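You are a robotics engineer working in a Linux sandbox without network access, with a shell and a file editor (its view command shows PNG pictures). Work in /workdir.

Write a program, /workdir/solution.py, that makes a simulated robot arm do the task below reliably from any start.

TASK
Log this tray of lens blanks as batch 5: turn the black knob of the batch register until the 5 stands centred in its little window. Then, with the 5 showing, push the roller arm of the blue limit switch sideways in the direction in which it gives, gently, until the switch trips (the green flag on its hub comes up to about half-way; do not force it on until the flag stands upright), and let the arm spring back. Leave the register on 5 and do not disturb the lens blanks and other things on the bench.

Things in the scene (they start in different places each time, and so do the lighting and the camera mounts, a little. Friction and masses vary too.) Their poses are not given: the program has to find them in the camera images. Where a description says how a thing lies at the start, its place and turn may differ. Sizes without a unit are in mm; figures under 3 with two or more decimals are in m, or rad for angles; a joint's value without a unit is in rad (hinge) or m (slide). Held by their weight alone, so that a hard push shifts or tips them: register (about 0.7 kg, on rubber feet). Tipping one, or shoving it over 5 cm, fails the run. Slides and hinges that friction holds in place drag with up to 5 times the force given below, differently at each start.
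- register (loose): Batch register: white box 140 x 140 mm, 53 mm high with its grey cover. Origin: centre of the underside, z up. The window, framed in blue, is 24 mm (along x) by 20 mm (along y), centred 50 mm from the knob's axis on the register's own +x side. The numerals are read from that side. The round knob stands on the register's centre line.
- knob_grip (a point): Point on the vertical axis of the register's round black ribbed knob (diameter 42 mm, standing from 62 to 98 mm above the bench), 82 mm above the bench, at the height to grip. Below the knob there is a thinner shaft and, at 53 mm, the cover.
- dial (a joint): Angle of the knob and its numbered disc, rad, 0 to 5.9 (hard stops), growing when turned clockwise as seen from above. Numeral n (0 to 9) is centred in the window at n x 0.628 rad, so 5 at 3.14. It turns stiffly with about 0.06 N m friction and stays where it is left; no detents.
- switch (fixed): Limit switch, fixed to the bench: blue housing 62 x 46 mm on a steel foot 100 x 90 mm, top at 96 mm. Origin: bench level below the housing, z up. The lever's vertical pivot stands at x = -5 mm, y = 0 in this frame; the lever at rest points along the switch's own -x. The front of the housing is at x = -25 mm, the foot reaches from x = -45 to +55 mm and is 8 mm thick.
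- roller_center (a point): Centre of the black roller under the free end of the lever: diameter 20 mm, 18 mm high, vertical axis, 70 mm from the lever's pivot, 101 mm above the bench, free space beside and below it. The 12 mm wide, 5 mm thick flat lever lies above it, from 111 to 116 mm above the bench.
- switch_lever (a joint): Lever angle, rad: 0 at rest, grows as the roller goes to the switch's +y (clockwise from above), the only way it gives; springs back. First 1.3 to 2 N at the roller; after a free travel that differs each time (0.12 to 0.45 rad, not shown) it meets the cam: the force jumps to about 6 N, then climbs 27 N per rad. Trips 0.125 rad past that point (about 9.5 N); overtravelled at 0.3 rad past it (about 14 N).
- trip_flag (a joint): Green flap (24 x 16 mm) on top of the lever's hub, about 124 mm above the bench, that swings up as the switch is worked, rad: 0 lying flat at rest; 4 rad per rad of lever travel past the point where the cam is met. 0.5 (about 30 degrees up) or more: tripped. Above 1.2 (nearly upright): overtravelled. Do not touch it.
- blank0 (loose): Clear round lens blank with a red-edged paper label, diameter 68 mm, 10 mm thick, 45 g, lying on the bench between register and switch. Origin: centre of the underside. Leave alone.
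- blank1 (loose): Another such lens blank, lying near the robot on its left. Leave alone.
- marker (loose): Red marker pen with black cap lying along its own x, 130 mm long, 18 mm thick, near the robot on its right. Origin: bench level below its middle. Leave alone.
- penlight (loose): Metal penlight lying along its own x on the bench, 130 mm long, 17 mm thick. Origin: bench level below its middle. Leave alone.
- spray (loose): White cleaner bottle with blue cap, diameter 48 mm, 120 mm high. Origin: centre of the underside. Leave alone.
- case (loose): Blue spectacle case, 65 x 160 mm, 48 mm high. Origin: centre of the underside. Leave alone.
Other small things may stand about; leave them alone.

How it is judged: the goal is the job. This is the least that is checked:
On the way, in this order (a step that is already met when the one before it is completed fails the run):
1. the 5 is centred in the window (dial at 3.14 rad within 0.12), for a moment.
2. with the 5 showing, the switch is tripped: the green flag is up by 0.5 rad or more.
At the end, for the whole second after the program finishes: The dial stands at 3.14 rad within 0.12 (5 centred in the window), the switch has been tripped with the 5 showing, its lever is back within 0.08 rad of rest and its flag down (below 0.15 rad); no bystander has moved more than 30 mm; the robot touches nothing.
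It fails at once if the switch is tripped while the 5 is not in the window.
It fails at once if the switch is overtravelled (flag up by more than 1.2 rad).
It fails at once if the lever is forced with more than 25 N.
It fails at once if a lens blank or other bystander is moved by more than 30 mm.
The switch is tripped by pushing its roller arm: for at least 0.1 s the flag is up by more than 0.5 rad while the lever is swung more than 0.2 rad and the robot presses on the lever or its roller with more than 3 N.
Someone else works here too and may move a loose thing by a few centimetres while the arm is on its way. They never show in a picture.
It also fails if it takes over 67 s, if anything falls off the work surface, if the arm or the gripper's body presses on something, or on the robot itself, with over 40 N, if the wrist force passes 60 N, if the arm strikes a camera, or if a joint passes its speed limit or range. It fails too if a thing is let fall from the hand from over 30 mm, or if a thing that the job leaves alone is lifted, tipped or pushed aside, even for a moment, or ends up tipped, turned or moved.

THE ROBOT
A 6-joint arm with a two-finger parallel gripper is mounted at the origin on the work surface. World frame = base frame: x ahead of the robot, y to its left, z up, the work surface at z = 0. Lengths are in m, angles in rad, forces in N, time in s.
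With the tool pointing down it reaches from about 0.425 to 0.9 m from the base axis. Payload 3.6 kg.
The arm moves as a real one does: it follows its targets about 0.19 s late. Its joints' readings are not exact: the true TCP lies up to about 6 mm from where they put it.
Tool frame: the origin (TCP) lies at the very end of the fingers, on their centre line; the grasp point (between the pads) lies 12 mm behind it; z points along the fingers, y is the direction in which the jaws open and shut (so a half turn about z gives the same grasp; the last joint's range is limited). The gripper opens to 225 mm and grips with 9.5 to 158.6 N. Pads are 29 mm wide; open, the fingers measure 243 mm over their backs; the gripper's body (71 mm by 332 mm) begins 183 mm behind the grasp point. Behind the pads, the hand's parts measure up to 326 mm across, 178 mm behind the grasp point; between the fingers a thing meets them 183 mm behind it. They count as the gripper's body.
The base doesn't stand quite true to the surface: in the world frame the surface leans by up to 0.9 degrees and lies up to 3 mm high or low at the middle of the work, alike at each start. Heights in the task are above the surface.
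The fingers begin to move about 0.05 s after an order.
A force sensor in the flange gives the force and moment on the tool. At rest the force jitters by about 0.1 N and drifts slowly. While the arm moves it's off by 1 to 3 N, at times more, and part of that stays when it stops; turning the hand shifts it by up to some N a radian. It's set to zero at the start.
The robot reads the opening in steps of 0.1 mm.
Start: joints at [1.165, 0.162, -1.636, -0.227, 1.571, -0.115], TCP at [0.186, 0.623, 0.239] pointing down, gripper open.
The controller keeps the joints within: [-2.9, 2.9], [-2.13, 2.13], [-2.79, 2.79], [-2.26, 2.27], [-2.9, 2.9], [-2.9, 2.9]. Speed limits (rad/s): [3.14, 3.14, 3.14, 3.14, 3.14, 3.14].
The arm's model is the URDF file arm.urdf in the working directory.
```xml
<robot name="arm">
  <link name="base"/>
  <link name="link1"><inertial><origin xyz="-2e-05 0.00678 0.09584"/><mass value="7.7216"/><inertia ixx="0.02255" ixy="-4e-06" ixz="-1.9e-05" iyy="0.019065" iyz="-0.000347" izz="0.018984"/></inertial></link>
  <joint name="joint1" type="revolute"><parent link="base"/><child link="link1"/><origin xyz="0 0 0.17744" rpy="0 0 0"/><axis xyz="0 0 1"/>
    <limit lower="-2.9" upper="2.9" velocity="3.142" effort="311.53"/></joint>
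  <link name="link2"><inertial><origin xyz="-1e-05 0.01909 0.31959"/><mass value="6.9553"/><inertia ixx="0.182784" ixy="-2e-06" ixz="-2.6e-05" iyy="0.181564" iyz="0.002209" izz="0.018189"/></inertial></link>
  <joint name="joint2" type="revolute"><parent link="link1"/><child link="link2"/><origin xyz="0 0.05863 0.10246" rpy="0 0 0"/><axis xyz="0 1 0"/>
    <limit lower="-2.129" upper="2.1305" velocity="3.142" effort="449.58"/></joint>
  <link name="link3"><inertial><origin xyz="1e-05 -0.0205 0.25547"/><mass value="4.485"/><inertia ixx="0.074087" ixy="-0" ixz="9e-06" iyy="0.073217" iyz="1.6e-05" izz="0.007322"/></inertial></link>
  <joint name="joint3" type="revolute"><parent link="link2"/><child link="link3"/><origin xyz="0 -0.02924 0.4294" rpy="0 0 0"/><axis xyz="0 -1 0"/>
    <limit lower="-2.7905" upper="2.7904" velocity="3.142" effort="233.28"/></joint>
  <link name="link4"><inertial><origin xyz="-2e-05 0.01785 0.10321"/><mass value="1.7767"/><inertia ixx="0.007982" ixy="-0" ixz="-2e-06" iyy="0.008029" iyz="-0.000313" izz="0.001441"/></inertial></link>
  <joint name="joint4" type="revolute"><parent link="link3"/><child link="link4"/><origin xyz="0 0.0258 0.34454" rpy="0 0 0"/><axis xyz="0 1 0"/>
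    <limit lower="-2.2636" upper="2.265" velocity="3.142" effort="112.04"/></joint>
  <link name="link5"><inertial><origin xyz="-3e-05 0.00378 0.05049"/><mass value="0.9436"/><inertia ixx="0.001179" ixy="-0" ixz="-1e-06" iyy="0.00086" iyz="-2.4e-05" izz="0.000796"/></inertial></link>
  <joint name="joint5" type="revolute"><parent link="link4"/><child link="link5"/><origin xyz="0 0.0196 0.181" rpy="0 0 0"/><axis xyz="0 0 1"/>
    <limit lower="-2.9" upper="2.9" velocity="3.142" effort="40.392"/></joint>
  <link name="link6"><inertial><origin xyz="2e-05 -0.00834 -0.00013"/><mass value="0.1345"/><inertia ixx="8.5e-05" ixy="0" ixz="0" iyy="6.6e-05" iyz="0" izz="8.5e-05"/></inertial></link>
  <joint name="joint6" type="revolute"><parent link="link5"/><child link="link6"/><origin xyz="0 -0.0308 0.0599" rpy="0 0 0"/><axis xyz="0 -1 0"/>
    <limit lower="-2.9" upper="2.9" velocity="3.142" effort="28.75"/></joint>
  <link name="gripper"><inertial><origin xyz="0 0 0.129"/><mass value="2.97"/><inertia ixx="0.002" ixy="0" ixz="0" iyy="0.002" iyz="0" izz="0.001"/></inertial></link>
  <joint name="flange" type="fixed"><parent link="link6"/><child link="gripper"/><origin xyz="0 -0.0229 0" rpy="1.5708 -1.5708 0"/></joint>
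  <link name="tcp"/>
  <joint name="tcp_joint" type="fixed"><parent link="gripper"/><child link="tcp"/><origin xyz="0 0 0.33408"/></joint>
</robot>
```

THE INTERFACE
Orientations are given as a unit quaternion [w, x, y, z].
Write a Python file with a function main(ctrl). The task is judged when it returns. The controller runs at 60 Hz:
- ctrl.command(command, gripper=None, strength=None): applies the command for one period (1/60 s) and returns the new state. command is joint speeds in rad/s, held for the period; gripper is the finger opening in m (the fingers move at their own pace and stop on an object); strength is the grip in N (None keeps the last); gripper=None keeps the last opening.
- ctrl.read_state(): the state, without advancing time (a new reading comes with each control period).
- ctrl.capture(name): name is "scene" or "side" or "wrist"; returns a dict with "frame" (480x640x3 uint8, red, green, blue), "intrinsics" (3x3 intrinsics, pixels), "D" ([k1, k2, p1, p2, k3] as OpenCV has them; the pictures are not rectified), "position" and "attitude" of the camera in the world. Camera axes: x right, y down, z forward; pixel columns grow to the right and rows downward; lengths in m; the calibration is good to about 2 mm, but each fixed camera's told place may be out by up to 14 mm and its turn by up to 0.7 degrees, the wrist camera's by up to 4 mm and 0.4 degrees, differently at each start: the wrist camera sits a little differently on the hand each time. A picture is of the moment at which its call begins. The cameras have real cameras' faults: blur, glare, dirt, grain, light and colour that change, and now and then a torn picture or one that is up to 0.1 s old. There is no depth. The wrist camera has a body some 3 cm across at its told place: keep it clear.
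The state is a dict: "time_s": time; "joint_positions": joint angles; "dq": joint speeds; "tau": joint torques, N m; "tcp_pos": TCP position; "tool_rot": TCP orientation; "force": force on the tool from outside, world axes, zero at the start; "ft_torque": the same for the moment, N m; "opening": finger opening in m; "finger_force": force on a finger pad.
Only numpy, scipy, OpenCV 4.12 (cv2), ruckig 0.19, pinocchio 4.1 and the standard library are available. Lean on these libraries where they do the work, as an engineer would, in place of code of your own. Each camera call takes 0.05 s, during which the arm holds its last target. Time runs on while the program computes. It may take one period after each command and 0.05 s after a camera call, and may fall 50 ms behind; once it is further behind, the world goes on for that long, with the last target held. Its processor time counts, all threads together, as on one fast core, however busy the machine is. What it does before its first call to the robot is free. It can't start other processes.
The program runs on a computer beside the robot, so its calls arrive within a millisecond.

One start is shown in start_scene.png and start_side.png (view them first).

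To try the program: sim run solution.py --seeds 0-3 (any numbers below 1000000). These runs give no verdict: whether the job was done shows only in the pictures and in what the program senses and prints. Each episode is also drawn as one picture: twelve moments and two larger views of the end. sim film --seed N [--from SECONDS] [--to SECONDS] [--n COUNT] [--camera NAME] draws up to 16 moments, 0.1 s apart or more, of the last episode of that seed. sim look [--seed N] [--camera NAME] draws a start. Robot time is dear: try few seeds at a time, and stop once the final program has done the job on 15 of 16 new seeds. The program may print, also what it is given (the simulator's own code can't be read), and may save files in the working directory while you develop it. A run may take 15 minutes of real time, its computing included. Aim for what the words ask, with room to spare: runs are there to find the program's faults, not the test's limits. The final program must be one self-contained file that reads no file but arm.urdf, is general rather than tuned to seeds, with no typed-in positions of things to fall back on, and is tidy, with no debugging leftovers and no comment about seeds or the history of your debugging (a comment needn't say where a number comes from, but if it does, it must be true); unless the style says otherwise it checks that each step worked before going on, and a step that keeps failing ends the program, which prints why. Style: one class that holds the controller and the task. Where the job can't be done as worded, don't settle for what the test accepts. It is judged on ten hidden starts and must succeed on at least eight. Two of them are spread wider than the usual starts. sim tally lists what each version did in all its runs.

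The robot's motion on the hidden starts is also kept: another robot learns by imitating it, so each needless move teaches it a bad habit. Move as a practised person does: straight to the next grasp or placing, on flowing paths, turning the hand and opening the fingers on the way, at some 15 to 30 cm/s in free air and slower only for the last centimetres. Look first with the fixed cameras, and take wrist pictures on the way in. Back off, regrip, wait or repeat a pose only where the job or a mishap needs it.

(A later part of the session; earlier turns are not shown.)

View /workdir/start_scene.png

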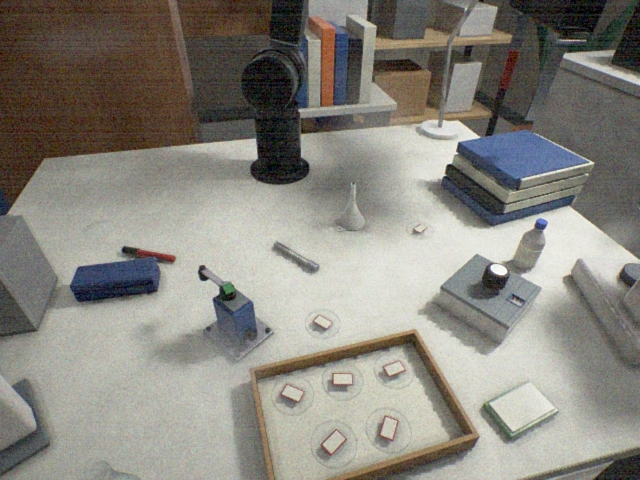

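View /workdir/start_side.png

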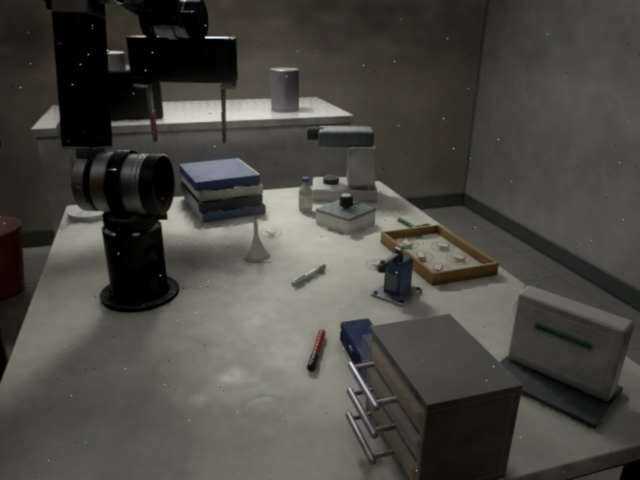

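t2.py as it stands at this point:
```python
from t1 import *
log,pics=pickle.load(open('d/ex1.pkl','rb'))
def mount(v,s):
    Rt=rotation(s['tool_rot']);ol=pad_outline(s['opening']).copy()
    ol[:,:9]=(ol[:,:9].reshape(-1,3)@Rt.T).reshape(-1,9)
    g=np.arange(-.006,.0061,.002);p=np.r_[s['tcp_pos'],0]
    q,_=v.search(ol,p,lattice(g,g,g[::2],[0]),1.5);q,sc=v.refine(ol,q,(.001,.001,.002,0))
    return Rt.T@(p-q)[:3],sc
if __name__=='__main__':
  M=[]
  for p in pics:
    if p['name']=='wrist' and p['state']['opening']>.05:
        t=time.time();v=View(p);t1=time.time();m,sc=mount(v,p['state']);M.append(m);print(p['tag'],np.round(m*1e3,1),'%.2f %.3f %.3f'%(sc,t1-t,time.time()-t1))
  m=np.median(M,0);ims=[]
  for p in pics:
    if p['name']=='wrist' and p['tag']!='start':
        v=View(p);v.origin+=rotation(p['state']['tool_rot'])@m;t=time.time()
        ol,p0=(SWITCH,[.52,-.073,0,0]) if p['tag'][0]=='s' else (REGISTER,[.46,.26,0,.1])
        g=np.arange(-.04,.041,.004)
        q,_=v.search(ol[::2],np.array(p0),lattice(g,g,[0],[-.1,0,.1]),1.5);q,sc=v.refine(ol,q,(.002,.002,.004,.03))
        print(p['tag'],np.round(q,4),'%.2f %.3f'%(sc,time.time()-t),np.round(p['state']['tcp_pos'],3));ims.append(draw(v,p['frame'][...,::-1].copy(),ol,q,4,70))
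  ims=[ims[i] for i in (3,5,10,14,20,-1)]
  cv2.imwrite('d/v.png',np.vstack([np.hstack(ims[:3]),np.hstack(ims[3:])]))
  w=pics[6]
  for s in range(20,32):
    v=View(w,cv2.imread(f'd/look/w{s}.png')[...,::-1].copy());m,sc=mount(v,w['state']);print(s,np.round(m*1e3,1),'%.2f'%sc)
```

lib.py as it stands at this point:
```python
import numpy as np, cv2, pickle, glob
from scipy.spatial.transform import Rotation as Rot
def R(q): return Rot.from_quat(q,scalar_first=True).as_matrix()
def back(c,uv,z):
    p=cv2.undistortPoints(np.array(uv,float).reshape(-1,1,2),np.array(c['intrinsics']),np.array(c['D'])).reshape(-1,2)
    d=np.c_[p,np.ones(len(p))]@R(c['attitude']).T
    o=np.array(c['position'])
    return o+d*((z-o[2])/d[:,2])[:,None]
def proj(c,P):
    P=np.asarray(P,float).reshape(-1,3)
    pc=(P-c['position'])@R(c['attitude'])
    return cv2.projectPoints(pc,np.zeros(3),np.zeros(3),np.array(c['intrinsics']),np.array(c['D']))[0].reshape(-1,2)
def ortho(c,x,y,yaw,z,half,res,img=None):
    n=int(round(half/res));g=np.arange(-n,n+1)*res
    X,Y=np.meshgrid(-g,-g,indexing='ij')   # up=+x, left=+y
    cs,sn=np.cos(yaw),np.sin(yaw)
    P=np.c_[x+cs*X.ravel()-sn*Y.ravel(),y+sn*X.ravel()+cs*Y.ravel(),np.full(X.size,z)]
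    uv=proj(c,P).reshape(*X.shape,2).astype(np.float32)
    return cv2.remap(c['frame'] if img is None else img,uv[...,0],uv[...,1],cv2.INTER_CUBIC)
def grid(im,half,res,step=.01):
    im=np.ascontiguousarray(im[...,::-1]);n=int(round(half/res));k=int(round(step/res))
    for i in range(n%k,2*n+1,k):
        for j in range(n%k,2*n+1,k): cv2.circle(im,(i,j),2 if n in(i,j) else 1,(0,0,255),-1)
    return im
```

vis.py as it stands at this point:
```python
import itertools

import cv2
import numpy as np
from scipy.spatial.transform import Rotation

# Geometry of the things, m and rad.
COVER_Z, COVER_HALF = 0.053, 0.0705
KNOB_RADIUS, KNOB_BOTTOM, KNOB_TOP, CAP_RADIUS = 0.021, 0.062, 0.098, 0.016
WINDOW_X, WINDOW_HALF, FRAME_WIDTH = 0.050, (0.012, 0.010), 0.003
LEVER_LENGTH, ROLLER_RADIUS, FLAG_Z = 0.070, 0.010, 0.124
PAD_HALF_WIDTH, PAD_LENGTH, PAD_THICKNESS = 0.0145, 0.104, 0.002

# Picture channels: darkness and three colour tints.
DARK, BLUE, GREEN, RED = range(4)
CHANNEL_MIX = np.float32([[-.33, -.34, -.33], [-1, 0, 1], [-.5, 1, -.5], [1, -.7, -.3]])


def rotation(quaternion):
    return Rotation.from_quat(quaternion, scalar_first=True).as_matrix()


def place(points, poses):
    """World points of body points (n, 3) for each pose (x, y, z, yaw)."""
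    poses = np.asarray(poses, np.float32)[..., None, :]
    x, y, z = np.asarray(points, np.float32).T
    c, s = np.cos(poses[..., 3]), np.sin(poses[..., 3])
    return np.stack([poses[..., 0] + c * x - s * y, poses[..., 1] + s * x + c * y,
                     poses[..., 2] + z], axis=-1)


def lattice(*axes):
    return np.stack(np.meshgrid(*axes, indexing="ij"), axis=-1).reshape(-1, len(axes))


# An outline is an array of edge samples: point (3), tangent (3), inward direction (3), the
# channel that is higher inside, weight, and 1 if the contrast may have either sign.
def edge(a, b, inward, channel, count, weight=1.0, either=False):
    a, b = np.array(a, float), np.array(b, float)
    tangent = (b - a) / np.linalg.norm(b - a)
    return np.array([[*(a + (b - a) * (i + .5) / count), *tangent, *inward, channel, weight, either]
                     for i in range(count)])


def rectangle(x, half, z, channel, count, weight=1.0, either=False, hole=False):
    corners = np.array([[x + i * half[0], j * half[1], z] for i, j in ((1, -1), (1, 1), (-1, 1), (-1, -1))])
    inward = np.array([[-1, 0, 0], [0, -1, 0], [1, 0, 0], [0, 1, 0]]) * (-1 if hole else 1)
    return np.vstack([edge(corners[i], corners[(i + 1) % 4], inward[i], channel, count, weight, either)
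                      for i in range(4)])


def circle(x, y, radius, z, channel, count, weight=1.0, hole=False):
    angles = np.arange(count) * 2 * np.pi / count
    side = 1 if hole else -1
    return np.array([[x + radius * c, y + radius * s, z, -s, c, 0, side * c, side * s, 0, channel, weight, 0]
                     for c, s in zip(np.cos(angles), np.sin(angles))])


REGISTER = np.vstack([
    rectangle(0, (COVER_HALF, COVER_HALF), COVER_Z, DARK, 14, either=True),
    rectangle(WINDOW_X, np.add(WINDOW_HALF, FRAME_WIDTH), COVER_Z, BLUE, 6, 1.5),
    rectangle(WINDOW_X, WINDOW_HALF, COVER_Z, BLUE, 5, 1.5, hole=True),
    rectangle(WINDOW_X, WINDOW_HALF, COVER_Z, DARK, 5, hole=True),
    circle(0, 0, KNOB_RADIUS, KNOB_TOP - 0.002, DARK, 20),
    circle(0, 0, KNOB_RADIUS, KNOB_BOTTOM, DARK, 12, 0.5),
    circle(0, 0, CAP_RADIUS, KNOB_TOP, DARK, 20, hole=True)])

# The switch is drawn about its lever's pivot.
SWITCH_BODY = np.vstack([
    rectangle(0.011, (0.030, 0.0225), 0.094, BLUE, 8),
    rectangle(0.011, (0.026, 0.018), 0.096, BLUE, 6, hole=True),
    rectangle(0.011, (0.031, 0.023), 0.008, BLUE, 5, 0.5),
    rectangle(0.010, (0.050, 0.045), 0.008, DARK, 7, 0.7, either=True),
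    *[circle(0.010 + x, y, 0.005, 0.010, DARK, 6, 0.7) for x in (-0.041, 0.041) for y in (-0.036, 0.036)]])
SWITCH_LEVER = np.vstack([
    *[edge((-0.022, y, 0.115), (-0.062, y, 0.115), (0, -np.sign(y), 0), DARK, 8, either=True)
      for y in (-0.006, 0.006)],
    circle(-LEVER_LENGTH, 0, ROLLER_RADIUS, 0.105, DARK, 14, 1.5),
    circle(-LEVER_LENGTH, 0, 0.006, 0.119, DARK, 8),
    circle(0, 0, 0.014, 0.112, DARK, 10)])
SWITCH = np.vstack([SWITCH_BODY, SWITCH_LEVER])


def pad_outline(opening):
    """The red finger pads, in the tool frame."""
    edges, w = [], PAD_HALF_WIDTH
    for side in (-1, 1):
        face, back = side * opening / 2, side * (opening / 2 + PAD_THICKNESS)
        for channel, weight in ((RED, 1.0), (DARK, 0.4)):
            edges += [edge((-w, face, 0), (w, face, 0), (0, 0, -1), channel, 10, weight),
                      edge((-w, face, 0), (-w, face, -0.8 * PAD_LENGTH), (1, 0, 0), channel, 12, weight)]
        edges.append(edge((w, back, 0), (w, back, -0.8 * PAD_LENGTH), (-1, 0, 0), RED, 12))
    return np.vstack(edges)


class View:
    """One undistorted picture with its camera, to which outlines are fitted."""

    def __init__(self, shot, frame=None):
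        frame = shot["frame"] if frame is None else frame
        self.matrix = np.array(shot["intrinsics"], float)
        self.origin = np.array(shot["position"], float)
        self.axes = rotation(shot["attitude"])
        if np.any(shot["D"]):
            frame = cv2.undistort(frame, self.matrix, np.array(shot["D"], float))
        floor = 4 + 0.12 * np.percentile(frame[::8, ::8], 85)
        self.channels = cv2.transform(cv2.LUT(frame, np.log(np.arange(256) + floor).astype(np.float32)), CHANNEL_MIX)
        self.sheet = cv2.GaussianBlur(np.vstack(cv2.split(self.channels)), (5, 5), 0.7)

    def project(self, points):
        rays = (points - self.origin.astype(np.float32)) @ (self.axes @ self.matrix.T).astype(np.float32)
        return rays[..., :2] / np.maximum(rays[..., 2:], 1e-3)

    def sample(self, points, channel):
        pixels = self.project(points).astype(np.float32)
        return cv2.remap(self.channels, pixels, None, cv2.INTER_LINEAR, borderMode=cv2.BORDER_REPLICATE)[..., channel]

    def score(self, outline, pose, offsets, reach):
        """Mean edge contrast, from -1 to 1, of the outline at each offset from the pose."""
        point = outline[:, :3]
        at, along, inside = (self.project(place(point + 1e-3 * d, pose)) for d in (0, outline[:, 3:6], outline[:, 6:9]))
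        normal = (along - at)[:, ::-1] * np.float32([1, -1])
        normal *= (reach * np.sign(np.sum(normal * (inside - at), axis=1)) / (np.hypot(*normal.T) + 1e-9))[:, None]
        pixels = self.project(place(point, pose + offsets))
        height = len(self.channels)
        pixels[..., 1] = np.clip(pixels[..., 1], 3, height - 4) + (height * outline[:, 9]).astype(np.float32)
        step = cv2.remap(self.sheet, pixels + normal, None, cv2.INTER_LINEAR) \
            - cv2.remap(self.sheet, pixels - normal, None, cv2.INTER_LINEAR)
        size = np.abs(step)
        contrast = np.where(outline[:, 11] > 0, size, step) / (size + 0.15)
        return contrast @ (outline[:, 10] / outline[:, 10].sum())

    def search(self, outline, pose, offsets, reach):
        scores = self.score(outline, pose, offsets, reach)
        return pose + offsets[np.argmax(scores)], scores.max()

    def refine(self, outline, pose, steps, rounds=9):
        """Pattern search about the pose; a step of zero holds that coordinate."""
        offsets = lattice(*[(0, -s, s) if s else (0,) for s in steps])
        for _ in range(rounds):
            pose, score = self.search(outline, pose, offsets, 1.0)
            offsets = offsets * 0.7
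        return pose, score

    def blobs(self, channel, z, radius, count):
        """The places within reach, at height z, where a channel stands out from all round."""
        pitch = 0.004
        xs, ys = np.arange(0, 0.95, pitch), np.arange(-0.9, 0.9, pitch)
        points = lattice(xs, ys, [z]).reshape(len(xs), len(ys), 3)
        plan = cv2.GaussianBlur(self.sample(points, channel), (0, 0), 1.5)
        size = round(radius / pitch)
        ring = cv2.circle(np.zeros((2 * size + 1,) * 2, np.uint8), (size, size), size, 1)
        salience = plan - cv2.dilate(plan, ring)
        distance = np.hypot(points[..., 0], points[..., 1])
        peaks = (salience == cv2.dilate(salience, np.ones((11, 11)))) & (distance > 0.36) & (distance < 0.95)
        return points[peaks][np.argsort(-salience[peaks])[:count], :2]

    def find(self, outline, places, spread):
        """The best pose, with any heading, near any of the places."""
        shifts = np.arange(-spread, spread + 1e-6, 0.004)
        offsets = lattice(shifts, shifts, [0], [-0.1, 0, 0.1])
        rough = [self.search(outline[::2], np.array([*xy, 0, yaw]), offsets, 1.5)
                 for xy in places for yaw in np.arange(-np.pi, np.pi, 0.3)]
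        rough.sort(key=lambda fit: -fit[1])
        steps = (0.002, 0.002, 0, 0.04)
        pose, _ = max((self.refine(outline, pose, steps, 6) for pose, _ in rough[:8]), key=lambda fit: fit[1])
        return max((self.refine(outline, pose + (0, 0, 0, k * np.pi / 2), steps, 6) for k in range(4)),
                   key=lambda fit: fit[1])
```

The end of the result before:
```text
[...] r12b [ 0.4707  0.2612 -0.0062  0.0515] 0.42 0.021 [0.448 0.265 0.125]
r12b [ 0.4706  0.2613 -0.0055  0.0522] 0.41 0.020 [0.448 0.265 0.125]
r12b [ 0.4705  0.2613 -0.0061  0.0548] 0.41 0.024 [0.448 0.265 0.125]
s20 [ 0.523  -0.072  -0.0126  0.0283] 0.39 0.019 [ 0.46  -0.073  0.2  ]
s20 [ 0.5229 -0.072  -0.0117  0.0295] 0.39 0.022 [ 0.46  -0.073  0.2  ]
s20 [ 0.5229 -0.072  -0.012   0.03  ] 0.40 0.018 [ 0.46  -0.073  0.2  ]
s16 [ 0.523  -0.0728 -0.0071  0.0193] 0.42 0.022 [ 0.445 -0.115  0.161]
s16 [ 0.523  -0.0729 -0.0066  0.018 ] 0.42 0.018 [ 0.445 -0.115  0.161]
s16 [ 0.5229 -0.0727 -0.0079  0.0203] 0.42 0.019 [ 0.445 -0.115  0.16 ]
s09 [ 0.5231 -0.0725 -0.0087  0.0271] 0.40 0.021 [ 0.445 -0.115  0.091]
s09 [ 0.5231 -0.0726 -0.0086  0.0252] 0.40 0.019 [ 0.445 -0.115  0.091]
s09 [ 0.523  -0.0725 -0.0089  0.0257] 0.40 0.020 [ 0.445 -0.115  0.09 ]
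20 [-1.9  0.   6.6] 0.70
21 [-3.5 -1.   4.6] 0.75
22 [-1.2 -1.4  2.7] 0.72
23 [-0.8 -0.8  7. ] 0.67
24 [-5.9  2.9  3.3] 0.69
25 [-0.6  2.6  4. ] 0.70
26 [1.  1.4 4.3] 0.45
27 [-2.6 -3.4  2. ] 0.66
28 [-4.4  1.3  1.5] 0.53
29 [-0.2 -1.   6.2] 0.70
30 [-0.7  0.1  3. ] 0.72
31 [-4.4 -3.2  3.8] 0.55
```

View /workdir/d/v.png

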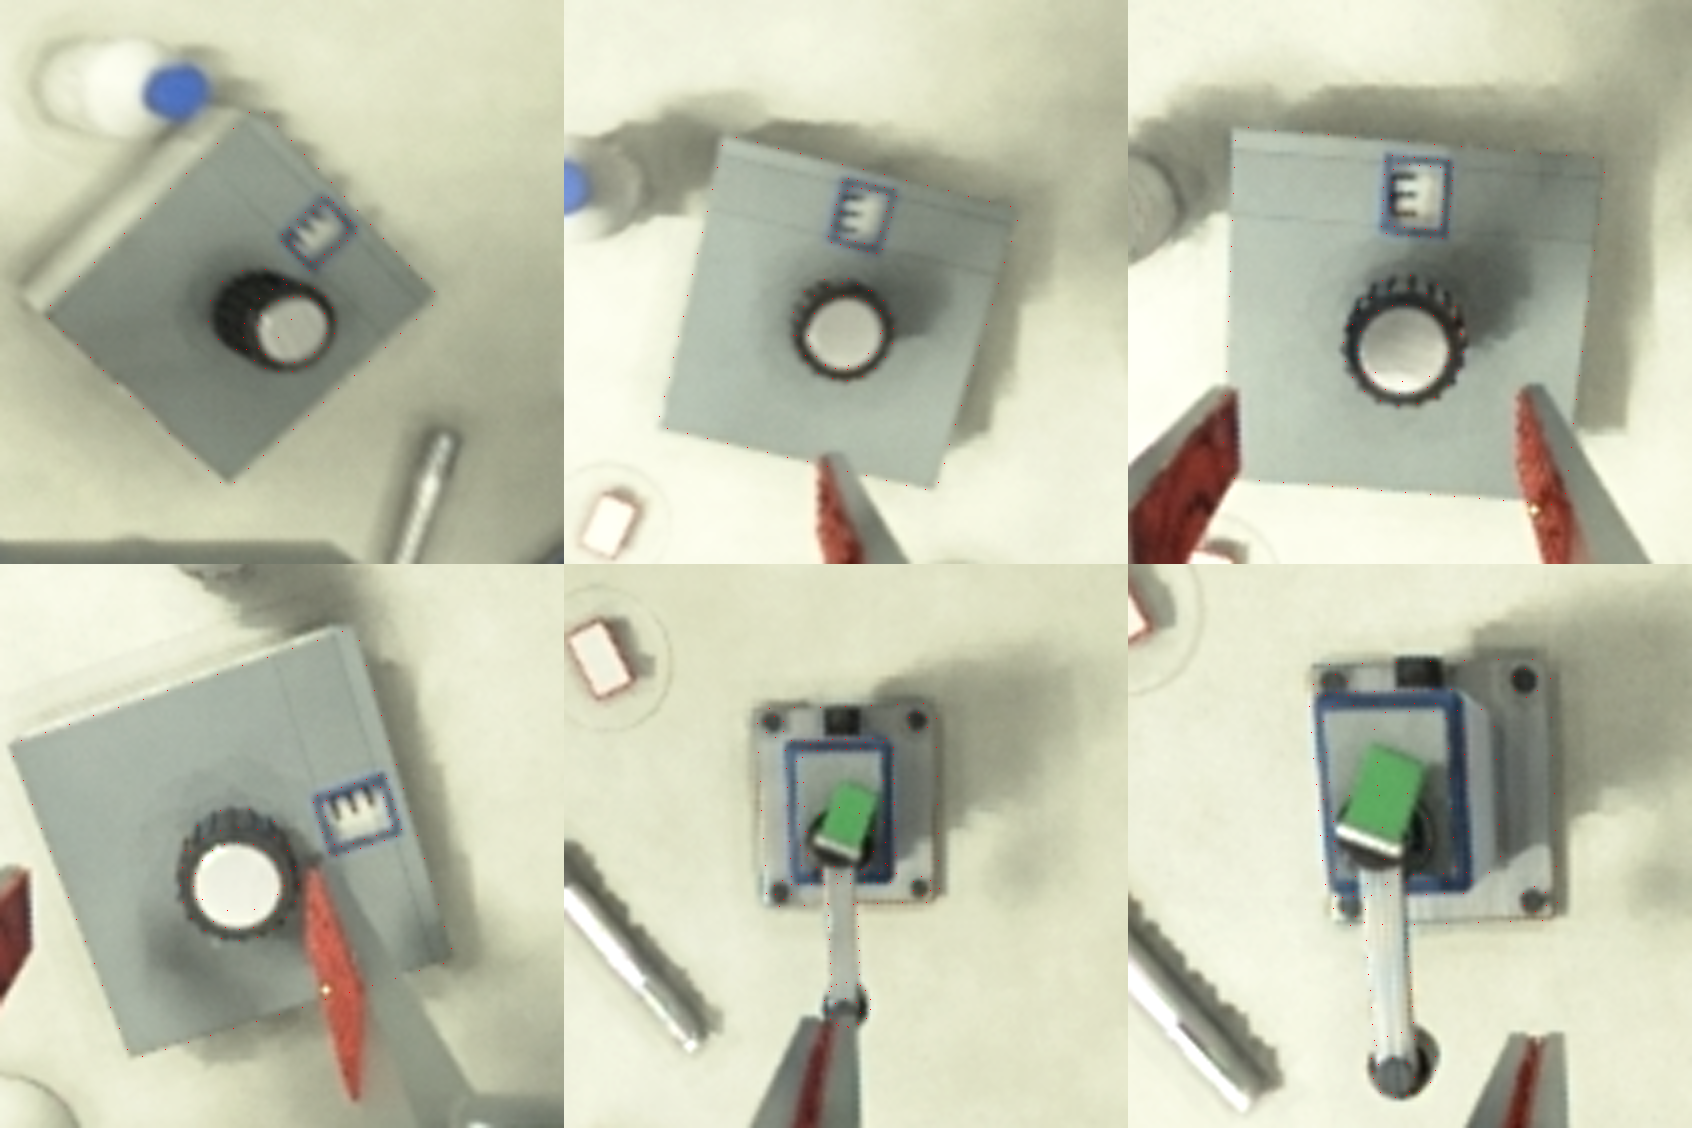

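```bash
cd /workdir; sed -i 's|face, back = side \* opening / 2, side \* (opening / 2 + PAD_THICKNESS)|face, back = side * (opening / 2 + 0.0015), side * (opening / 2 + 0.0015 + PAD_THICKNESS)|' vis.py; OMP_NUM_THREADS=1 python3 t2.py | awk 'NR%3==0 || NR>52'
cat ex_base.py > ex2.py; cat >> ex2.py <<'E'
def main(ctrl):
    a=A(ctrl);a.pic('start',('scene','wrist'),3)
    a.g=.09;X,Y,W=.470,.2597,.047
    a.move([X,Y,.15,W+1.9],2.5);a.move([X,Y,.072,W+1.9],1);a.wait(.4);a.pic('pre',n=2)
    a.g=.02;a.str=40;a.wait(.8);a.pic('grip',n=2)
    for psi in np.linspace(1.9,-1.9,14)[1:]:
        a.move([X,Y,.072,W+psi],.35);a.wait(.3);a.pic('sw',('wrist','scene'))
    a.move([X,Y,.072,W+1.9],3.2);a.wait(.4);a.pic('back',('wrist','scene'))
    a.g=.07;a.wait(.3);a.move([X,Y,.072,W-.85],2.2);a.wait(.3);a.g=.02;a.wait(.6);a.pic('sw2',('wrist','scene'))
    for psi in np.linspace(-.85,.85,7)[1:]:
        a.move([X,Y,.072,W+psi],.35);a.wait(.3);a.pic('sw2',('wrist','scene'))
    a.move([X,Y,.072,W+.85-3.03],2.5);a.wait(.4);a.pic('five',('wrist','scene'))
    a.g=.07;a.wait(.4);a.move([X,Y,.17,W-1.5],1);a.g=0
    px,py,w=.524,-.0735,.025
    def at(al,z=.085,off=.017):
        h=w-al;return [px-.072*np.cos(h)+off*np.sin(h),py-.072*np.sin(h)-off*np.cos(h),z,h]
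    a.move(at(-.15,.17),1.8);a.move(at(-.15),1);a.wait(.4);a.pic('s0',('wrist','scene'),2)
    f0=a.st['force'].copy();R0=Rot.from_quat(a.st['tool_rot'],scalar_first=True).as_matrix();b=np.array([10.5,-1.05,0]);al=-.15;i=0
    while al<.8:
        al+=.2*DT;a.step(at(al));i+=1
        Rt=Rot.from_quat(a.st['tool_rot'],scalar_first=True).as_matrix()
        f=(a.st['force']-f0-(Rt-R0)@b)@Rt[:,1]
        if i%15==0:a.pic('push',('wrist','scene'))
        if f>11:break
    a.wait(.5);a.pic('top',('wrist','scene','side'),2)
    for al in np.linspace(al,-.15,90):a.step(at(al))
    a.wait(.4);a.pic('end',('wrist','scene'))
    a.save('d/ex2.pkl')
E
sim run ex2.py --seeds 0
python3 - <<'E'
from lib import *
log,pics=pickle.load(open('d/ex2.pkl','rb'))
R0=R(log[0][2]['tool_rot']);b=np.array([10.5,-1.05,0])
for i in range(0,len(log)):
    p,q,s=log[i];Rt=R(s['tool_rot'])
    if i%20==0 or (i>len(log)-450 and i%5==0):print('%.2f'%s['time_s'],np.round(p[2:],3),'%.3f'%np.arctan2(Rt[1,0],Rt[0,0]),np.round(Rt.T@(s['force']-(Rt-R0)@b),1),np.round(s['ft_torque'][2],3),'%.4f %.1f'%(s['opening'],s['finger_force']))
E
```

```text
start [ 1.2 -0.4  1.9] 0.57 0.019 0.012
mv [ 2.6 -0.2  1.1] 0.57 0.024 0.012
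mv [ 3.4 -0.3  3.4] 0.63 0.017 0.012
r20 [ 3.8 -0.4  2. ] 0.64 0.025 0.013
r12 [ 3.7 -0.4  2.3] 0.64 0.017 0.012
r12a [ 3.4 -0.4  3.9] 0.54 0.024 0.012
r12b [ 3.3 -0.4 -0.6] 0.62 0.018 0.013
mv [ 0.4924  0.2582 -0.0088  0.0802] 0.07 0.020 [0.186 0.622 0.238]
mv [0.4714 0.2647 0.0032 0.0381] 0.36 0.027 [0.3   0.469 0.223]
mv [ 0.4714  0.2608 -0.0014  0.039 ] 0.40 0.027 [0.442 0.275 0.204]
r20 [ 0.4711  0.2606 -0.0006  0.0346] 0.41 0.029 [0.448 0.265 0.2  ]
r12 [4.716e-01 2.606e-01 1.000e-04 4.430e-02] 0.44 0.027 [0.448 0.265 0.126]
r12a [0.4707 0.2607 0.0007 0.0518] 0.42 0.018 [0.448 0.265 0.125]
r12b [0.4718 0.2588 0.0028 0.0536] 0.41 0.018 [0.448 0.265 0.125]
s20 [ 0.5257 -0.0727 -0.0049  0.0275] 0.39 0.021 [ 0.46  -0.073  0.2  ]
s16 [ 0.5259 -0.0735  0.0021  0.0168] 0.42 0.019 [ 0.445 -0.115  0.161]
s09 [ 5.26e-01 -7.32e-02  5.00e-04  2.60e-02] 0.40 0.019 [ 0.445 -0.115  0.091]
20 [-0.7  0.2  2.7] 0.71
21 [-2.3 -0.7  0.5] 0.76
22 [-0.1 -1.1 -1.1] 0.73
23 [ 0.4 -0.6  3.4] 0.68
24 [-4.7  3.2 -0.9] 0.70
25 [0.6 2.8 0.3] 0.71
26 [2.3 1.6 0. ] 0.46
27 [-1.3 -3.2 -2. ] 0.67
28 [-3.2  1.7 -2.8] 0.54
29 [ 1.  -0.7  2.3] 0.70
30 [ 0.5  0.4 -0.7] 0.73
31 [-3.2 -3.   0.1] 0.56
seed 0: stopped at 42.88 s: the program stopped with an error, or used up its computing time (42.88 s)
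  peaks (forces smoothed over 0.04 s; joint_speed as a share of its limit): {'wrist_N': 12.35, 'joint_speed': 0.77}
  printed:
    Traceback (most recent call last):
      File "/workdir/ex2.py", line 56, in main
        a.save('d/ex2.pkl')
        ~~~~~~^^^^^^^^^^^^^
      File "/workdir/ex2.py", line 28, in save
        def save(s,f): pickle.dump((s.log,s.pics),open(f,'wb'))
                       ~~~~~~~~~~~^^^^^^^^^^^^^^^^^^^^^^^^^^^^^
    OSError: [Errno 27] File too large
seed 0 drawn, picture: /workdir/pics/film_4_0.png
1 run
Traceback (most recent call last):
  File "<stdin>", line 2, in <module>
_pickle.UnpicklingError: pickle data was truncated
```

```bash
cd /workdir; ls -la d/*.pkl; python3 - <<'E'
import pickle,io
from lib import *
data=open('d/ex2.pkl','rb').read()
u=pickle._Unpickler(io.BytesIO(data))
try:u.load()
except Exception as e:print(repr(e))
objs=list(u.memo.values())
log=[o for o in objs if isinstance(o,list) and len(o)>1000][0]
pics=[o for o in objs if isinstance(o,dict) and 'tag' in o and 'state' in o]
print(len(log),len(pics),pics[-1]['tag']);pickle.dump((log,pics),open('d/ex2r.pkl','wb'))
R0=R(log[0][2]['tool_rot']);b=np.array([10.5,-1.05,0])
for i in range(0,len(log)):
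    p,q,s=log[i];Rt=R(s['tool_rot'])
    if i%24==0 or (i>len(log)-400 and i%5==0):print('%.2f'%s['time_s'],np.round(p[2:],3),'%.3f'%np.arctan2(Rt[1,0],Rt[0,0]),np.round(Rt.T@(s['force']-(Rt-R0)@b),1),np.round(s['ft_torque'][2],3),'%.4f %.1f'%(s['opening'],s['finger_force']))
E
```

View /workdir/pics/film_4_0.png

```text
-rw-r--r-- 1 agent agent  8298399 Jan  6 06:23 d/cap0_951.pkl
-rw-r--r-- 1 agent agent  8298399 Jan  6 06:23 d/cap1_952.pkl
-rw-r--r-- 1 agent agent 50417114 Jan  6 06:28 d/ex1.pkl
-rw-r--r-- 1 agent agent 67108864 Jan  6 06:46 d/ex2.pkl
EOFError()
2279 71 push
0.32 [0.238 1.28 ] 1.280 [-0.2 -0.  -0.2] 0.014 0.2249 0.0
0.72 [0.235 1.304] 1.287 [ 0.8 -1.7 -0.1] -0.003 0.1812 0.0
1.12 [0.22  1.413] 1.355 [ 1.6 -2.5 -0.4] -0.007 0.1272 0.0
1.52 [0.196 1.597] 1.508 [ 1.8 -0.4 -0.2] -0.007 0.0902 0.0
1.92 [0.171 1.787] 1.701 [-0.1  1.  -0.6] 0.005 0.0900 0.0
2.32 [0.155 1.912] 1.860 [ 0.4 -0.1 -1.5] 0.011 0.0900 0.0
2.72 [0.15  1.947] 1.936 [0.4 0.3 0.4] -0.001 0.0900 0.0
3.12 [0.136 1.947] 1.947 [ 0.   0.1 -1.1] -0.002 0.0900 0.0
3.52 [0.083 1.947] 1.947 [0.4 0.1 0.3] 0.006 0.0900 0.0
3.92 [0.072 1.947] 1.947 [ 0.4 -0.2  0.5] -0.007 0.0900 0.0
4.42 [0.072 1.947] 1.947 [0.6 0.1 0. ] 0.001 0.0855 0.0
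4.82 [0.072 1.947] 1.947 [0.4 0.5 0. ] -0.0 0.0414 40.0
5.32 [0.072 1.886] 1.947 [ 0.3  0.2 -0.1] -0.003 0.0414 40.0
5.72 [0.072 1.655] 1.698 [-0.5 -0.7 -1.2] 0.151 0.0414 40.0
6.22 [0.072 1.389] 1.583 [-1.5 -1.8 -1.9] 0.202 0.0414 39.9
6.72 [0.072 1.362] 1.366 [-1.  -2.9 -2.5] 0.166 0.0414 39.9
7.12 [0.072 1.07 ] 1.153 [-1.5 -4.1 -4. ] 0.147 0.0414 40.0
7.62 [0.072 0.937] 1.059 [-1.5 -3.3 -3.5] 0.175 0.0414 40.0
8.02 [0.072 0.778] 0.800 [-1.6 -3.8 -5.6] 0.122 0.0414 40.0
8.52 [0.072 0.488] 0.656 [-2.2 -4.1 -7.8] 0.133 0.0414 40.0
9.02 [0.072 0.471] 0.487 [-3.8 -3.7 -8.9] 0.102 0.0414 40.0
9.42 [0.072 0.193] 0.247 [ -3.9  -2.5 -10.9] 0.063 0.0414 40.0
9.92 [ 0.072 -0.016] 0.159 [-4.3 -2.8 -9.5] 0.102 0.0414 40.0
10.32 [ 0.072 -0.099] -0.086 [-4.2 -2.2 -9.7] 0.027 0.0414 40.0
10.82 [ 0.072 -0.391] -0.269 [-4.4 -0.9 -8.7] 0.015 0.0414 40.0
11.32 [ 0.072 -0.453] -0.392 [-3.9 -0.1 -7.5] 0.024 0.0414 40.0
11.72 [ 0.072 -0.684] -0.649 [-1.5 -0.7 -7.1] -0.028 0.0414 40.0
12.22 [ 0.072 -0.949] -0.757 [-1.5 -0.6 -7.2] 0.007 0.0414 40.0
12.72 [ 0.072 -0.976] -0.973 [-1.2 -0.4 -6.5] -0.046 0.0414 40.0
13.12 [ 0.072 -1.268] -1.186 [-1.3  0.5 -6.5] -0.052 0.0414 40.0
13.62 [ 0.072 -1.402] -1.279 [-0.8  0.6 -5.5] -0.015 0.0414 40.0
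14.02 [ 0.072 -1.561] -1.539 [-0.4  1.4 -4.9] -0.047 0.0414 39.9
14.52 [ 0.072 -1.851] -1.683 [-0.4  1.8 -4.3] -0.02 0.0414 39.9
15.02 [ 0.072 -1.853] -1.851 [ 0.9  2.4 -3.1] -0.041 0.0414 39.9
15.42 [ 0.072 -1.759] -1.827 [ 1.3  1.  -1.5] -0.358 0.0414 39.9
15.82 [ 0.072 -1.372] -1.583 [ 0.5 -0.2 -2.9] -0.385 0.0414 39.9
16.22 [ 0.072 -0.674] -1.022 [ 0.9 -1.3 -5.5] -0.383 0.0414 40.0
16.62 [0.072 0.195] -0.217 [ -1.2   2.6 -11.1] -0.324 0.0414 39.9
17.02 [0.072 1.029] 0.651 [ 0.7  1.4 -5.9] -0.221 0.0414 39.9
17.42 [0.072 1.632] 1.374 [ 1.1 -0.9  4.3] -0.085 0.0414 39.9
17.82 [0.072 1.91 ] 1.804 [ 0.1 -0.3  1.2] -0.15 0.0414 40.0
18.22 [0.072 1.947] 1.937 [-0.  -0.6  1.7] -0.152 0.0414 40.0
18.72 [0.072 1.947] 1.947 [ 0.   1.8 -4.8] -0.072 0.0419 4.3
19.12 [0.072 1.936] 1.947 [ 0.1  0.2 -0.5] 0.005 0.0699 0.0
19.52 [0.072 1.64 ] 1.823 [ 0.1  0.1 -1. ] 0.016 0.0699 0.0
19.92 [0.072 0.881] 1.266 [-0.6 -0.1 -0.5] 0.007 0.0699 0.0
20.32 [ 0.072 -0.029] 0.388 [ 0.9 -0.1 -0.3] -0.072 0.0699 0.0
20.72 [ 0.072 -0.65 ] -0.396 [0.3 0.3 0.4] -0.167 0.0699 0.0
21.12 [ 0.072 -0.803] -0.757 [ 0.1 -0.4 -0.2] -0.178 0.0699 0.0
21.52 [ 0.072 -0.803] -0.801 [-0.4 -0.1 -1. ] -0.166 0.0695 0.0
21.92 [ 0.072 -0.803] -0.803 [-0.1  1.2 -3.9] -0.145 0.0414 40.0
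22.42 [ 0.072 -0.546] -0.741 [-0.4  1.9 -3.4] -0.354 0.0414 39.9
22.92 [ 0.072 -0.519] -0.526 [-0.8  2.8 -4.5] -0.312 0.0414 40.0
23.32 [ 0.072 -0.236] -0.318 [-0.7  2.7 -4.1] -0.273 0.0414 39.9
23.82 [ 0.072 -0.107] -0.226 [-0.8  3.6 -4.2] -0.306 0.0414 39.9
24.22 [0.072 0.047] 0.026 [-1.   3.5 -4.7] -0.248 0.0414 39.9
24.72 [0.072 0.328] 0.165 [-2.3  3.4 -3.5] -0.241 0.0414 39.9
25.22 [0.072 0.345] 0.328 [-1.   1.6  0.8] -0.215 0.0414 39.9
25.62 [0.072 0.614] 0.561 [-1.4  2.   0.1] -0.199 0.0414 39.9
26.12 [0.072 0.816] 0.647 [-1.7  2.6 -0.4] -0.235 0.0414 39.9
26.52 [0.072 0.897] 0.884 [-1.5  0.1  0.7] -0.174 0.0414 39.9
27.02 [0.072 0.821] 0.885 [1.2 0.2 1.2] 0.135 0.0414 39.9
27.42 [0.072 0.376] 0.623 [ 0.3 -0.5  3.9] 0.042 0.0414 39.9
27.82 [ 0.072 -0.429] -0.033 [ 0.7 -0.8  6.3] -0.088 0.0414 39.9
28.22 [ 0.072 -1.307] -0.906 [-0.9  0.3  6.6] -0.187 0.0414 39.9
28.62 [ 0.072 -1.925] -1.667 [0.9 0.1 4.1] -0.12 0.0414 39.9
29.02 [ 0.072 -2.129] -2.059 [ 1.8 -0.4 -1.8] -0.023 0.0414 39.9
29.42 [ 0.072 -2.133] -2.130 [ 2.3 -0.4 -2. ] -0.011 0.0414 39.9
29.92 [ 0.072 -2.133] -2.133 [-0.1  0.4  0. ] -0.167 0.0647 0.0
30.32 [ 0.084 -2.05 ] -2.127 [-0.9 -1.   0.7] -0.199 0.0699 0.0
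30.72 [ 0.149 -1.596] -1.814 [0.  1.7 1.3] -0.196 0.0699 0.0
31.12 [ 0.17  -1.452] -1.490 [ 0.9 -0.2 -1.2] -0.187 0.0695 0.0
31.52 [ 0.17  -1.268] -1.391 [-2.1 -0.2 -2.9] -0.202 0.0196 0.0
31.92 [ 0.17  -0.695] -0.984 [-1.7 -0.1  0.7] -0.183 0.0004 0.0
32.32 [ 0.17  -0.083] -0.349 [1.5 2.  1.7] -0.13 0.0004 0.0
32.72 [0.17  0.169] 0.085 [ 0.7  1.3 -1.3] -0.083 0.0004 0.0
33.12 [0.16  0.175] 0.172 [-0.1 -1.  -0.2] -0.077 0.0004 0.0
33.52 [0.103 0.175] 0.175 [-0.4 -0.  -0.9] -0.092 0.0004 0.0
33.92 [0.085 0.175] 0.175 [ 0.   0.3 -0.4] -0.08 0.0004 0.0
34.05 [0.085 0.175] 0.175 [ 0.2 -0.1 -0.3] -0.09 0.0004 0.0
34.13 [0.085 0.175] 0.175 [-0.   0.1 -0.4] -0.081 0.0004 0.0
34.22 [0.085 0.175] 0.175 [-0.1 -0.1 -0.3] -0.083 0.0004 0.0
34.50 [0.085 0.165] 0.175 [ 0.5  0.2 -0.9] -0.08 0.0004 0.0
34.52 [0.085 0.162] 0.175 [ 0.6  0.2 -0.9] -0.088 0.0004 0.0
34.58 [0.085 0.148] 0.175 [ 0.5  0.4 -0.7] -0.09 0.0004 0.0
34.67 [0.085 0.132] 0.167 [ 0.6 -0.4 -1.4] -0.086 0.0004 0.0
34.85 [0.085 0.115] 0.135 [ 0.4 -0.1 -0.3] -0.094 0.0004 0.0
34.93 [0.085 0.098] 0.125 [0.2 0.  0.5] -0.088 0.0004 0.0
35.02 [0.085 0.082] 0.113 [0.2 0.2 0.5] -0.085 0.0004 0.0
35.20 [0.085 0.065] 0.086 [-0.2 -0.1 -0.3] -0.087 0.0004 0.0
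35.28 [0.085 0.048] 0.076 [-0.4  0.1 -0.4] -0.091 0.0004 0.0
35.37 [0.085 0.032] 0.064 [ 0.5  0.4 -0.5] -0.108 0.0004 0.0
35.55 [0.085 0.015] 0.036 [0.1 1.8 0.2] -0.111 0.0004 0.6
35.62 [0.085 0.002] 0.029 [0.  1.6 0.6] -0.105 0.0004 0.6
35.63 [ 0.085 -0.002] 0.026 [0.4 1.6 0.8] -0.096 0.0004 0.6
35.72 [ 0.085 -0.018] 0.014 [-0.3  1.4  0.7] -0.1 0.0004 0.6
35.90 [ 0.085 -0.035] -0.014 [0.  1.7 0.6] -0.107 0.0004 0.7
35.98 [ 0.085 -0.052] -0.024 [ 0.5  1.7 -0.2] -0.096 0.0004 0.7
36.07 [ 0.085 -0.068] -0.036 [ 0.8  1.3 -0.5] -0.11 0.0004 0.7
36.22 [ 0.085 -0.078] -0.061 [ 0.2  1.7 -0.8] -0.114 0.0004 0.7
36.25 [ 0.085 -0.085] -0.064 [ 0.3  1.6 -0.8] -0.114 0.0004 0.7
36.33 [ 0.085 -0.102] -0.074 [ 0.1  1.9 -1.2] -0.109 0.0004 0.7
36.42 [ 0.085 -0.118] -0.086 [-0.4  1.4 -1.1] -0.123 0.0004 0.8
36.60 [ 0.085 -0.135] -0.114 [ 0.2  1.3 -1.8] -0.116 0.0004 0.8
36.68 [ 0.085 -0.152] -0.124 [ 0.2  2.  -1.6] -0.109 0.0004 0.8
36.72 [ 0.085 -0.158] -0.128 [ 0.   2.  -1.9] -0.115 0.0004 0.8
36.77 [ 0.085 -0.168] -0.136 [ 0.1  2.  -2.1] -0.124 0.0004 0.8
36.95 [ 0.085 -0.185] -0.164 [ 0.5  1.2 -2.1] -0.119 0.0004 0.8
37.03 [ 0.085 -0.202] -0.174 [ 0.7  2.3 -1.4] -0.121 0.0004 0.8
37.12 [ 0.085 -0.218] -0.186 [ 0.3  2.  -2.2] -0.118 0.0004 0.8
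37.30 [ 0.085 -0.235] -0.214 [ 0.2  2.1 -1.9] -0.128 0.0004 0.8
37.32 [ 0.085 -0.238] -0.216 [ 0.1  2.3 -2. ] -0.127 0.0004 0.8
37.38 [ 0.085 -0.252] -0.224 [ 0.5  2.4 -2.3] -0.129 0.0004 0.8
37.47 [ 0.085 -0.268] -0.236 [ 0.2  1.9 -1.8] -0.121 0.0004 0.9
37.65 [ 0.085 -0.285] -0.264 [-0.2  2.3 -2.6] -0.122 0.0004 0.9
37.73 [ 0.085 -0.302] -0.274 [ 0.2  2.3 -2.6] -0.13 0.0004 0.9
37.82 [ 0.085 -0.318] -0.286 [ 0.1  1.8 -2.1] -0.131 0.0004 0.9
38.00 [ 0.085 -0.335] -0.314 [ 0.2  1.7 -2.2] -0.134 0.0004 0.9
38.08 [ 0.085 -0.352] -0.324 [ 0.1  2.2 -2.4] -0.137 0.0004 0.9
38.17 [ 0.085 -0.368] -0.336 [ 0.2  2.3 -2.5] -0.144 0.0004 0.9
38.35 [ 0.085 -0.385] -0.364 [ 0.4  3.6 -2.5] -0.142 0.0004 1.8
38.42 [ 0.085 -0.398] -0.372 [ 0.3  5.  -2.4] -0.135 0.0004 2.2
38.43 [ 0.085 -0.402] -0.374 [ 0.8  5.4 -2.3] -0.153 0.0004 2.3
38.52 [ 0.085 -0.418] -0.386 [ 0.1  6.  -2.1] -0.141 0.0004 2.8
38.70 [ 0.085 -0.435] -0.415 [ 0.7  6.7 -1.6] -0.151 0.0004 3.4
38.78 [ 0.085 -0.452] -0.424 [ 0.9  7.4 -1.8] -0.144 0.0004 3.5
38.87 [ 0.085 -0.468] -0.436 [ 0.1  7.5 -1.9] -0.143 0.0004 3.6
39.02 [ 0.085 -0.478] -0.461 [ 0.1  7.7 -2.1] -0.154 0.0004 3.9
39.05 [ 0.085 -0.485] -0.465 [ 0.1  7.8 -2.3] -0.155 0.0004 3.9
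39.13 [ 0.085 -0.502] -0.474 [-0.1  7.9 -1.8] -0.146 0.0004 4.0
39.22 [ 0.085 -0.518] -0.487 [-0.5  8.6 -1.8] -0.152 0.0004 4.1
39.40 [ 0.085 -0.535] -0.515 [ 0.5  9.2 -2.4] -0.168 0.0004 4.4
39.48 [ 0.085 -0.552] -0.524 [-0.1  9.5 -2.1] -0.159 0.0004 4.5
39.52 [ 0.085 -0.558] -0.529 [-0.4  9.4 -1.9] -0.161 0.0004 4.6
39.57 [ 0.085 -0.568] -0.537 [ 0.1  9.2 -1.8] -0.166 0.0004 4.7
39.75 [ 0.085 -0.585] -0.565 [ 0.4 10.2 -2.2] -0.179 0.0004 4.9
39.83 [ 0.085 -0.602] -0.574 [ 0.5 10.  -2.1] -0.169 0.0004 5.0
39.92 [ 0.085 -0.618] -0.587 [ 0.6 10.3 -2.4] -0.183 0.0004 5.2
40.10 [ 0.085 -0.632] -0.615 [-0.1 11.5 -2.2] -0.184 0.0004 5.4
40.12 [ 0.085 -0.632] -0.617 [ 0.1 11.5 -2.3] -0.185 0.0004 5.4
40.18 [ 0.085 -0.632] -0.623 [ 0.3 10.7 -2.3] -0.19 0.0004 5.5
40.27 [ 0.085 -0.632] -0.628 [ 0.1 11.4 -2.6] -0.195 0.0004 5.5
40.35 [ 0.085 -0.632] -0.631 [ 0.5 11.3 -2.4] -0.195 0.0004 5.6
40.43 [ 0.085 -0.632] -0.632 [ 0.2 11.3 -2.8] -0.198 0.0004 5.6
40.52 [ 0.085 -0.632] -0.633 [ 0.2 11.2 -2.7] -0.188 0.0004 5.6
40.90 [ 0.085 -0.632] -0.633 [ 0.3 11.  -2.8] -0.199 0.0004 5.6
40.98 [ 0.085 -0.586] -0.633 [-0.  11.1 -2.4] -0.19 0.0004 5.6
41.07 [ 0.085 -0.541] -0.621 [-0.8  9.5 -2.7] -0.209 0.0004 5.6
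41.15 [ 0.085 -0.496] -0.589 [-0.6 10.5 -2.7] -0.189 0.0004 5.4
41.22 [ 0.085 -0.459] -0.558 [-0.1 10.  -2.5] -0.183 0.0004 5.1
41.23 [ 0.085 -0.45 ] -0.550 [-0.1 10.  -2.6] -0.177 0.0004 5.0
41.32 [ 0.085 -0.405] -0.508 [ 0.3  8.2 -2.2] -0.17 0.0004 4.6
41.40 [ 0.085 -0.36 ] -0.464 [ 0.1  8.  -2.1] -0.149 0.0004 4.2
41.48 [ 0.085 -0.314] -0.419 [-0.4  6.  -1.5] -0.144 0.0004 3.7
41.57 [ 0.085 -0.269] -0.374 [ 0.4  6.5 -2.4] -0.136 0.0004 3.2
41.62 [ 0.085 -0.242] -0.347 [ 0.2  5.  -1.8] -0.14 0.0004 2.5
41.65 [ 0.085 -0.224] -0.329 [-0.4  3.2 -2. ] -0.131 0.0004 1.7
41.73 [ 0.085 -0.178] -0.283 [ 0.1  1.4 -1.8] -0.136 0.0004 0.8
41.82 [ 0.085 -0.133] -0.238 [-0.1  1.6 -1.4] -0.126 0.0004 0.8
41.90 [ 0.085 -0.088] -0.193 [ 0.2  1.8 -1.9] -0.116 0.0004 0.8
41.98 [ 0.085 -0.043] -0.147 [ 0.4  1.7 -0.9] -0.119 0.0004 0.8
42.02 [ 0.085 -0.024] -0.129 [-0.   0.7 -1.7] -0.118 0.0004 0.8
42.07 [0.085 0.003] -0.102 [ 1.3  0.4 -2.6] -0.118 0.0004 0.8
42.15 [0.085 0.048] -0.057 [-0.1  0.7 -1.3] -0.117 0.0004 0.7
42.23 [0.085 0.093] -0.011 [ 0.3  0.6 -2.5] -0.105 0.0004 0.7
42.32 [0.085 0.139] 0.034 [ 0.2  1.6 -1.8] -0.1 0.0004 0.7
42.40 [0.085 0.175] 0.079 [-0.3  1.2 -1.6] -0.105 0.0004 0.7
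42.42 [0.085 0.175] 0.088 [-0.1  0.9 -1.3] -0.09 0.0004 0.7
42.48 [0.085 0.175] 0.121 [ 0.2  2.1 -1.5] -0.094 0.0004 0.6
42.57 [0.085 0.175] 0.147 [-1.  -0.4  0.3] -0.082 0.0004 0.0
42.65 [0.085 0.175] 0.162 [ 0.3  0.2 -0.2] -0.084 0.0004 0.0
42.73 [0.085 0.175] 0.169 [ 0.2 -0.3 -0.4] -0.078 0.0004 0.0
```

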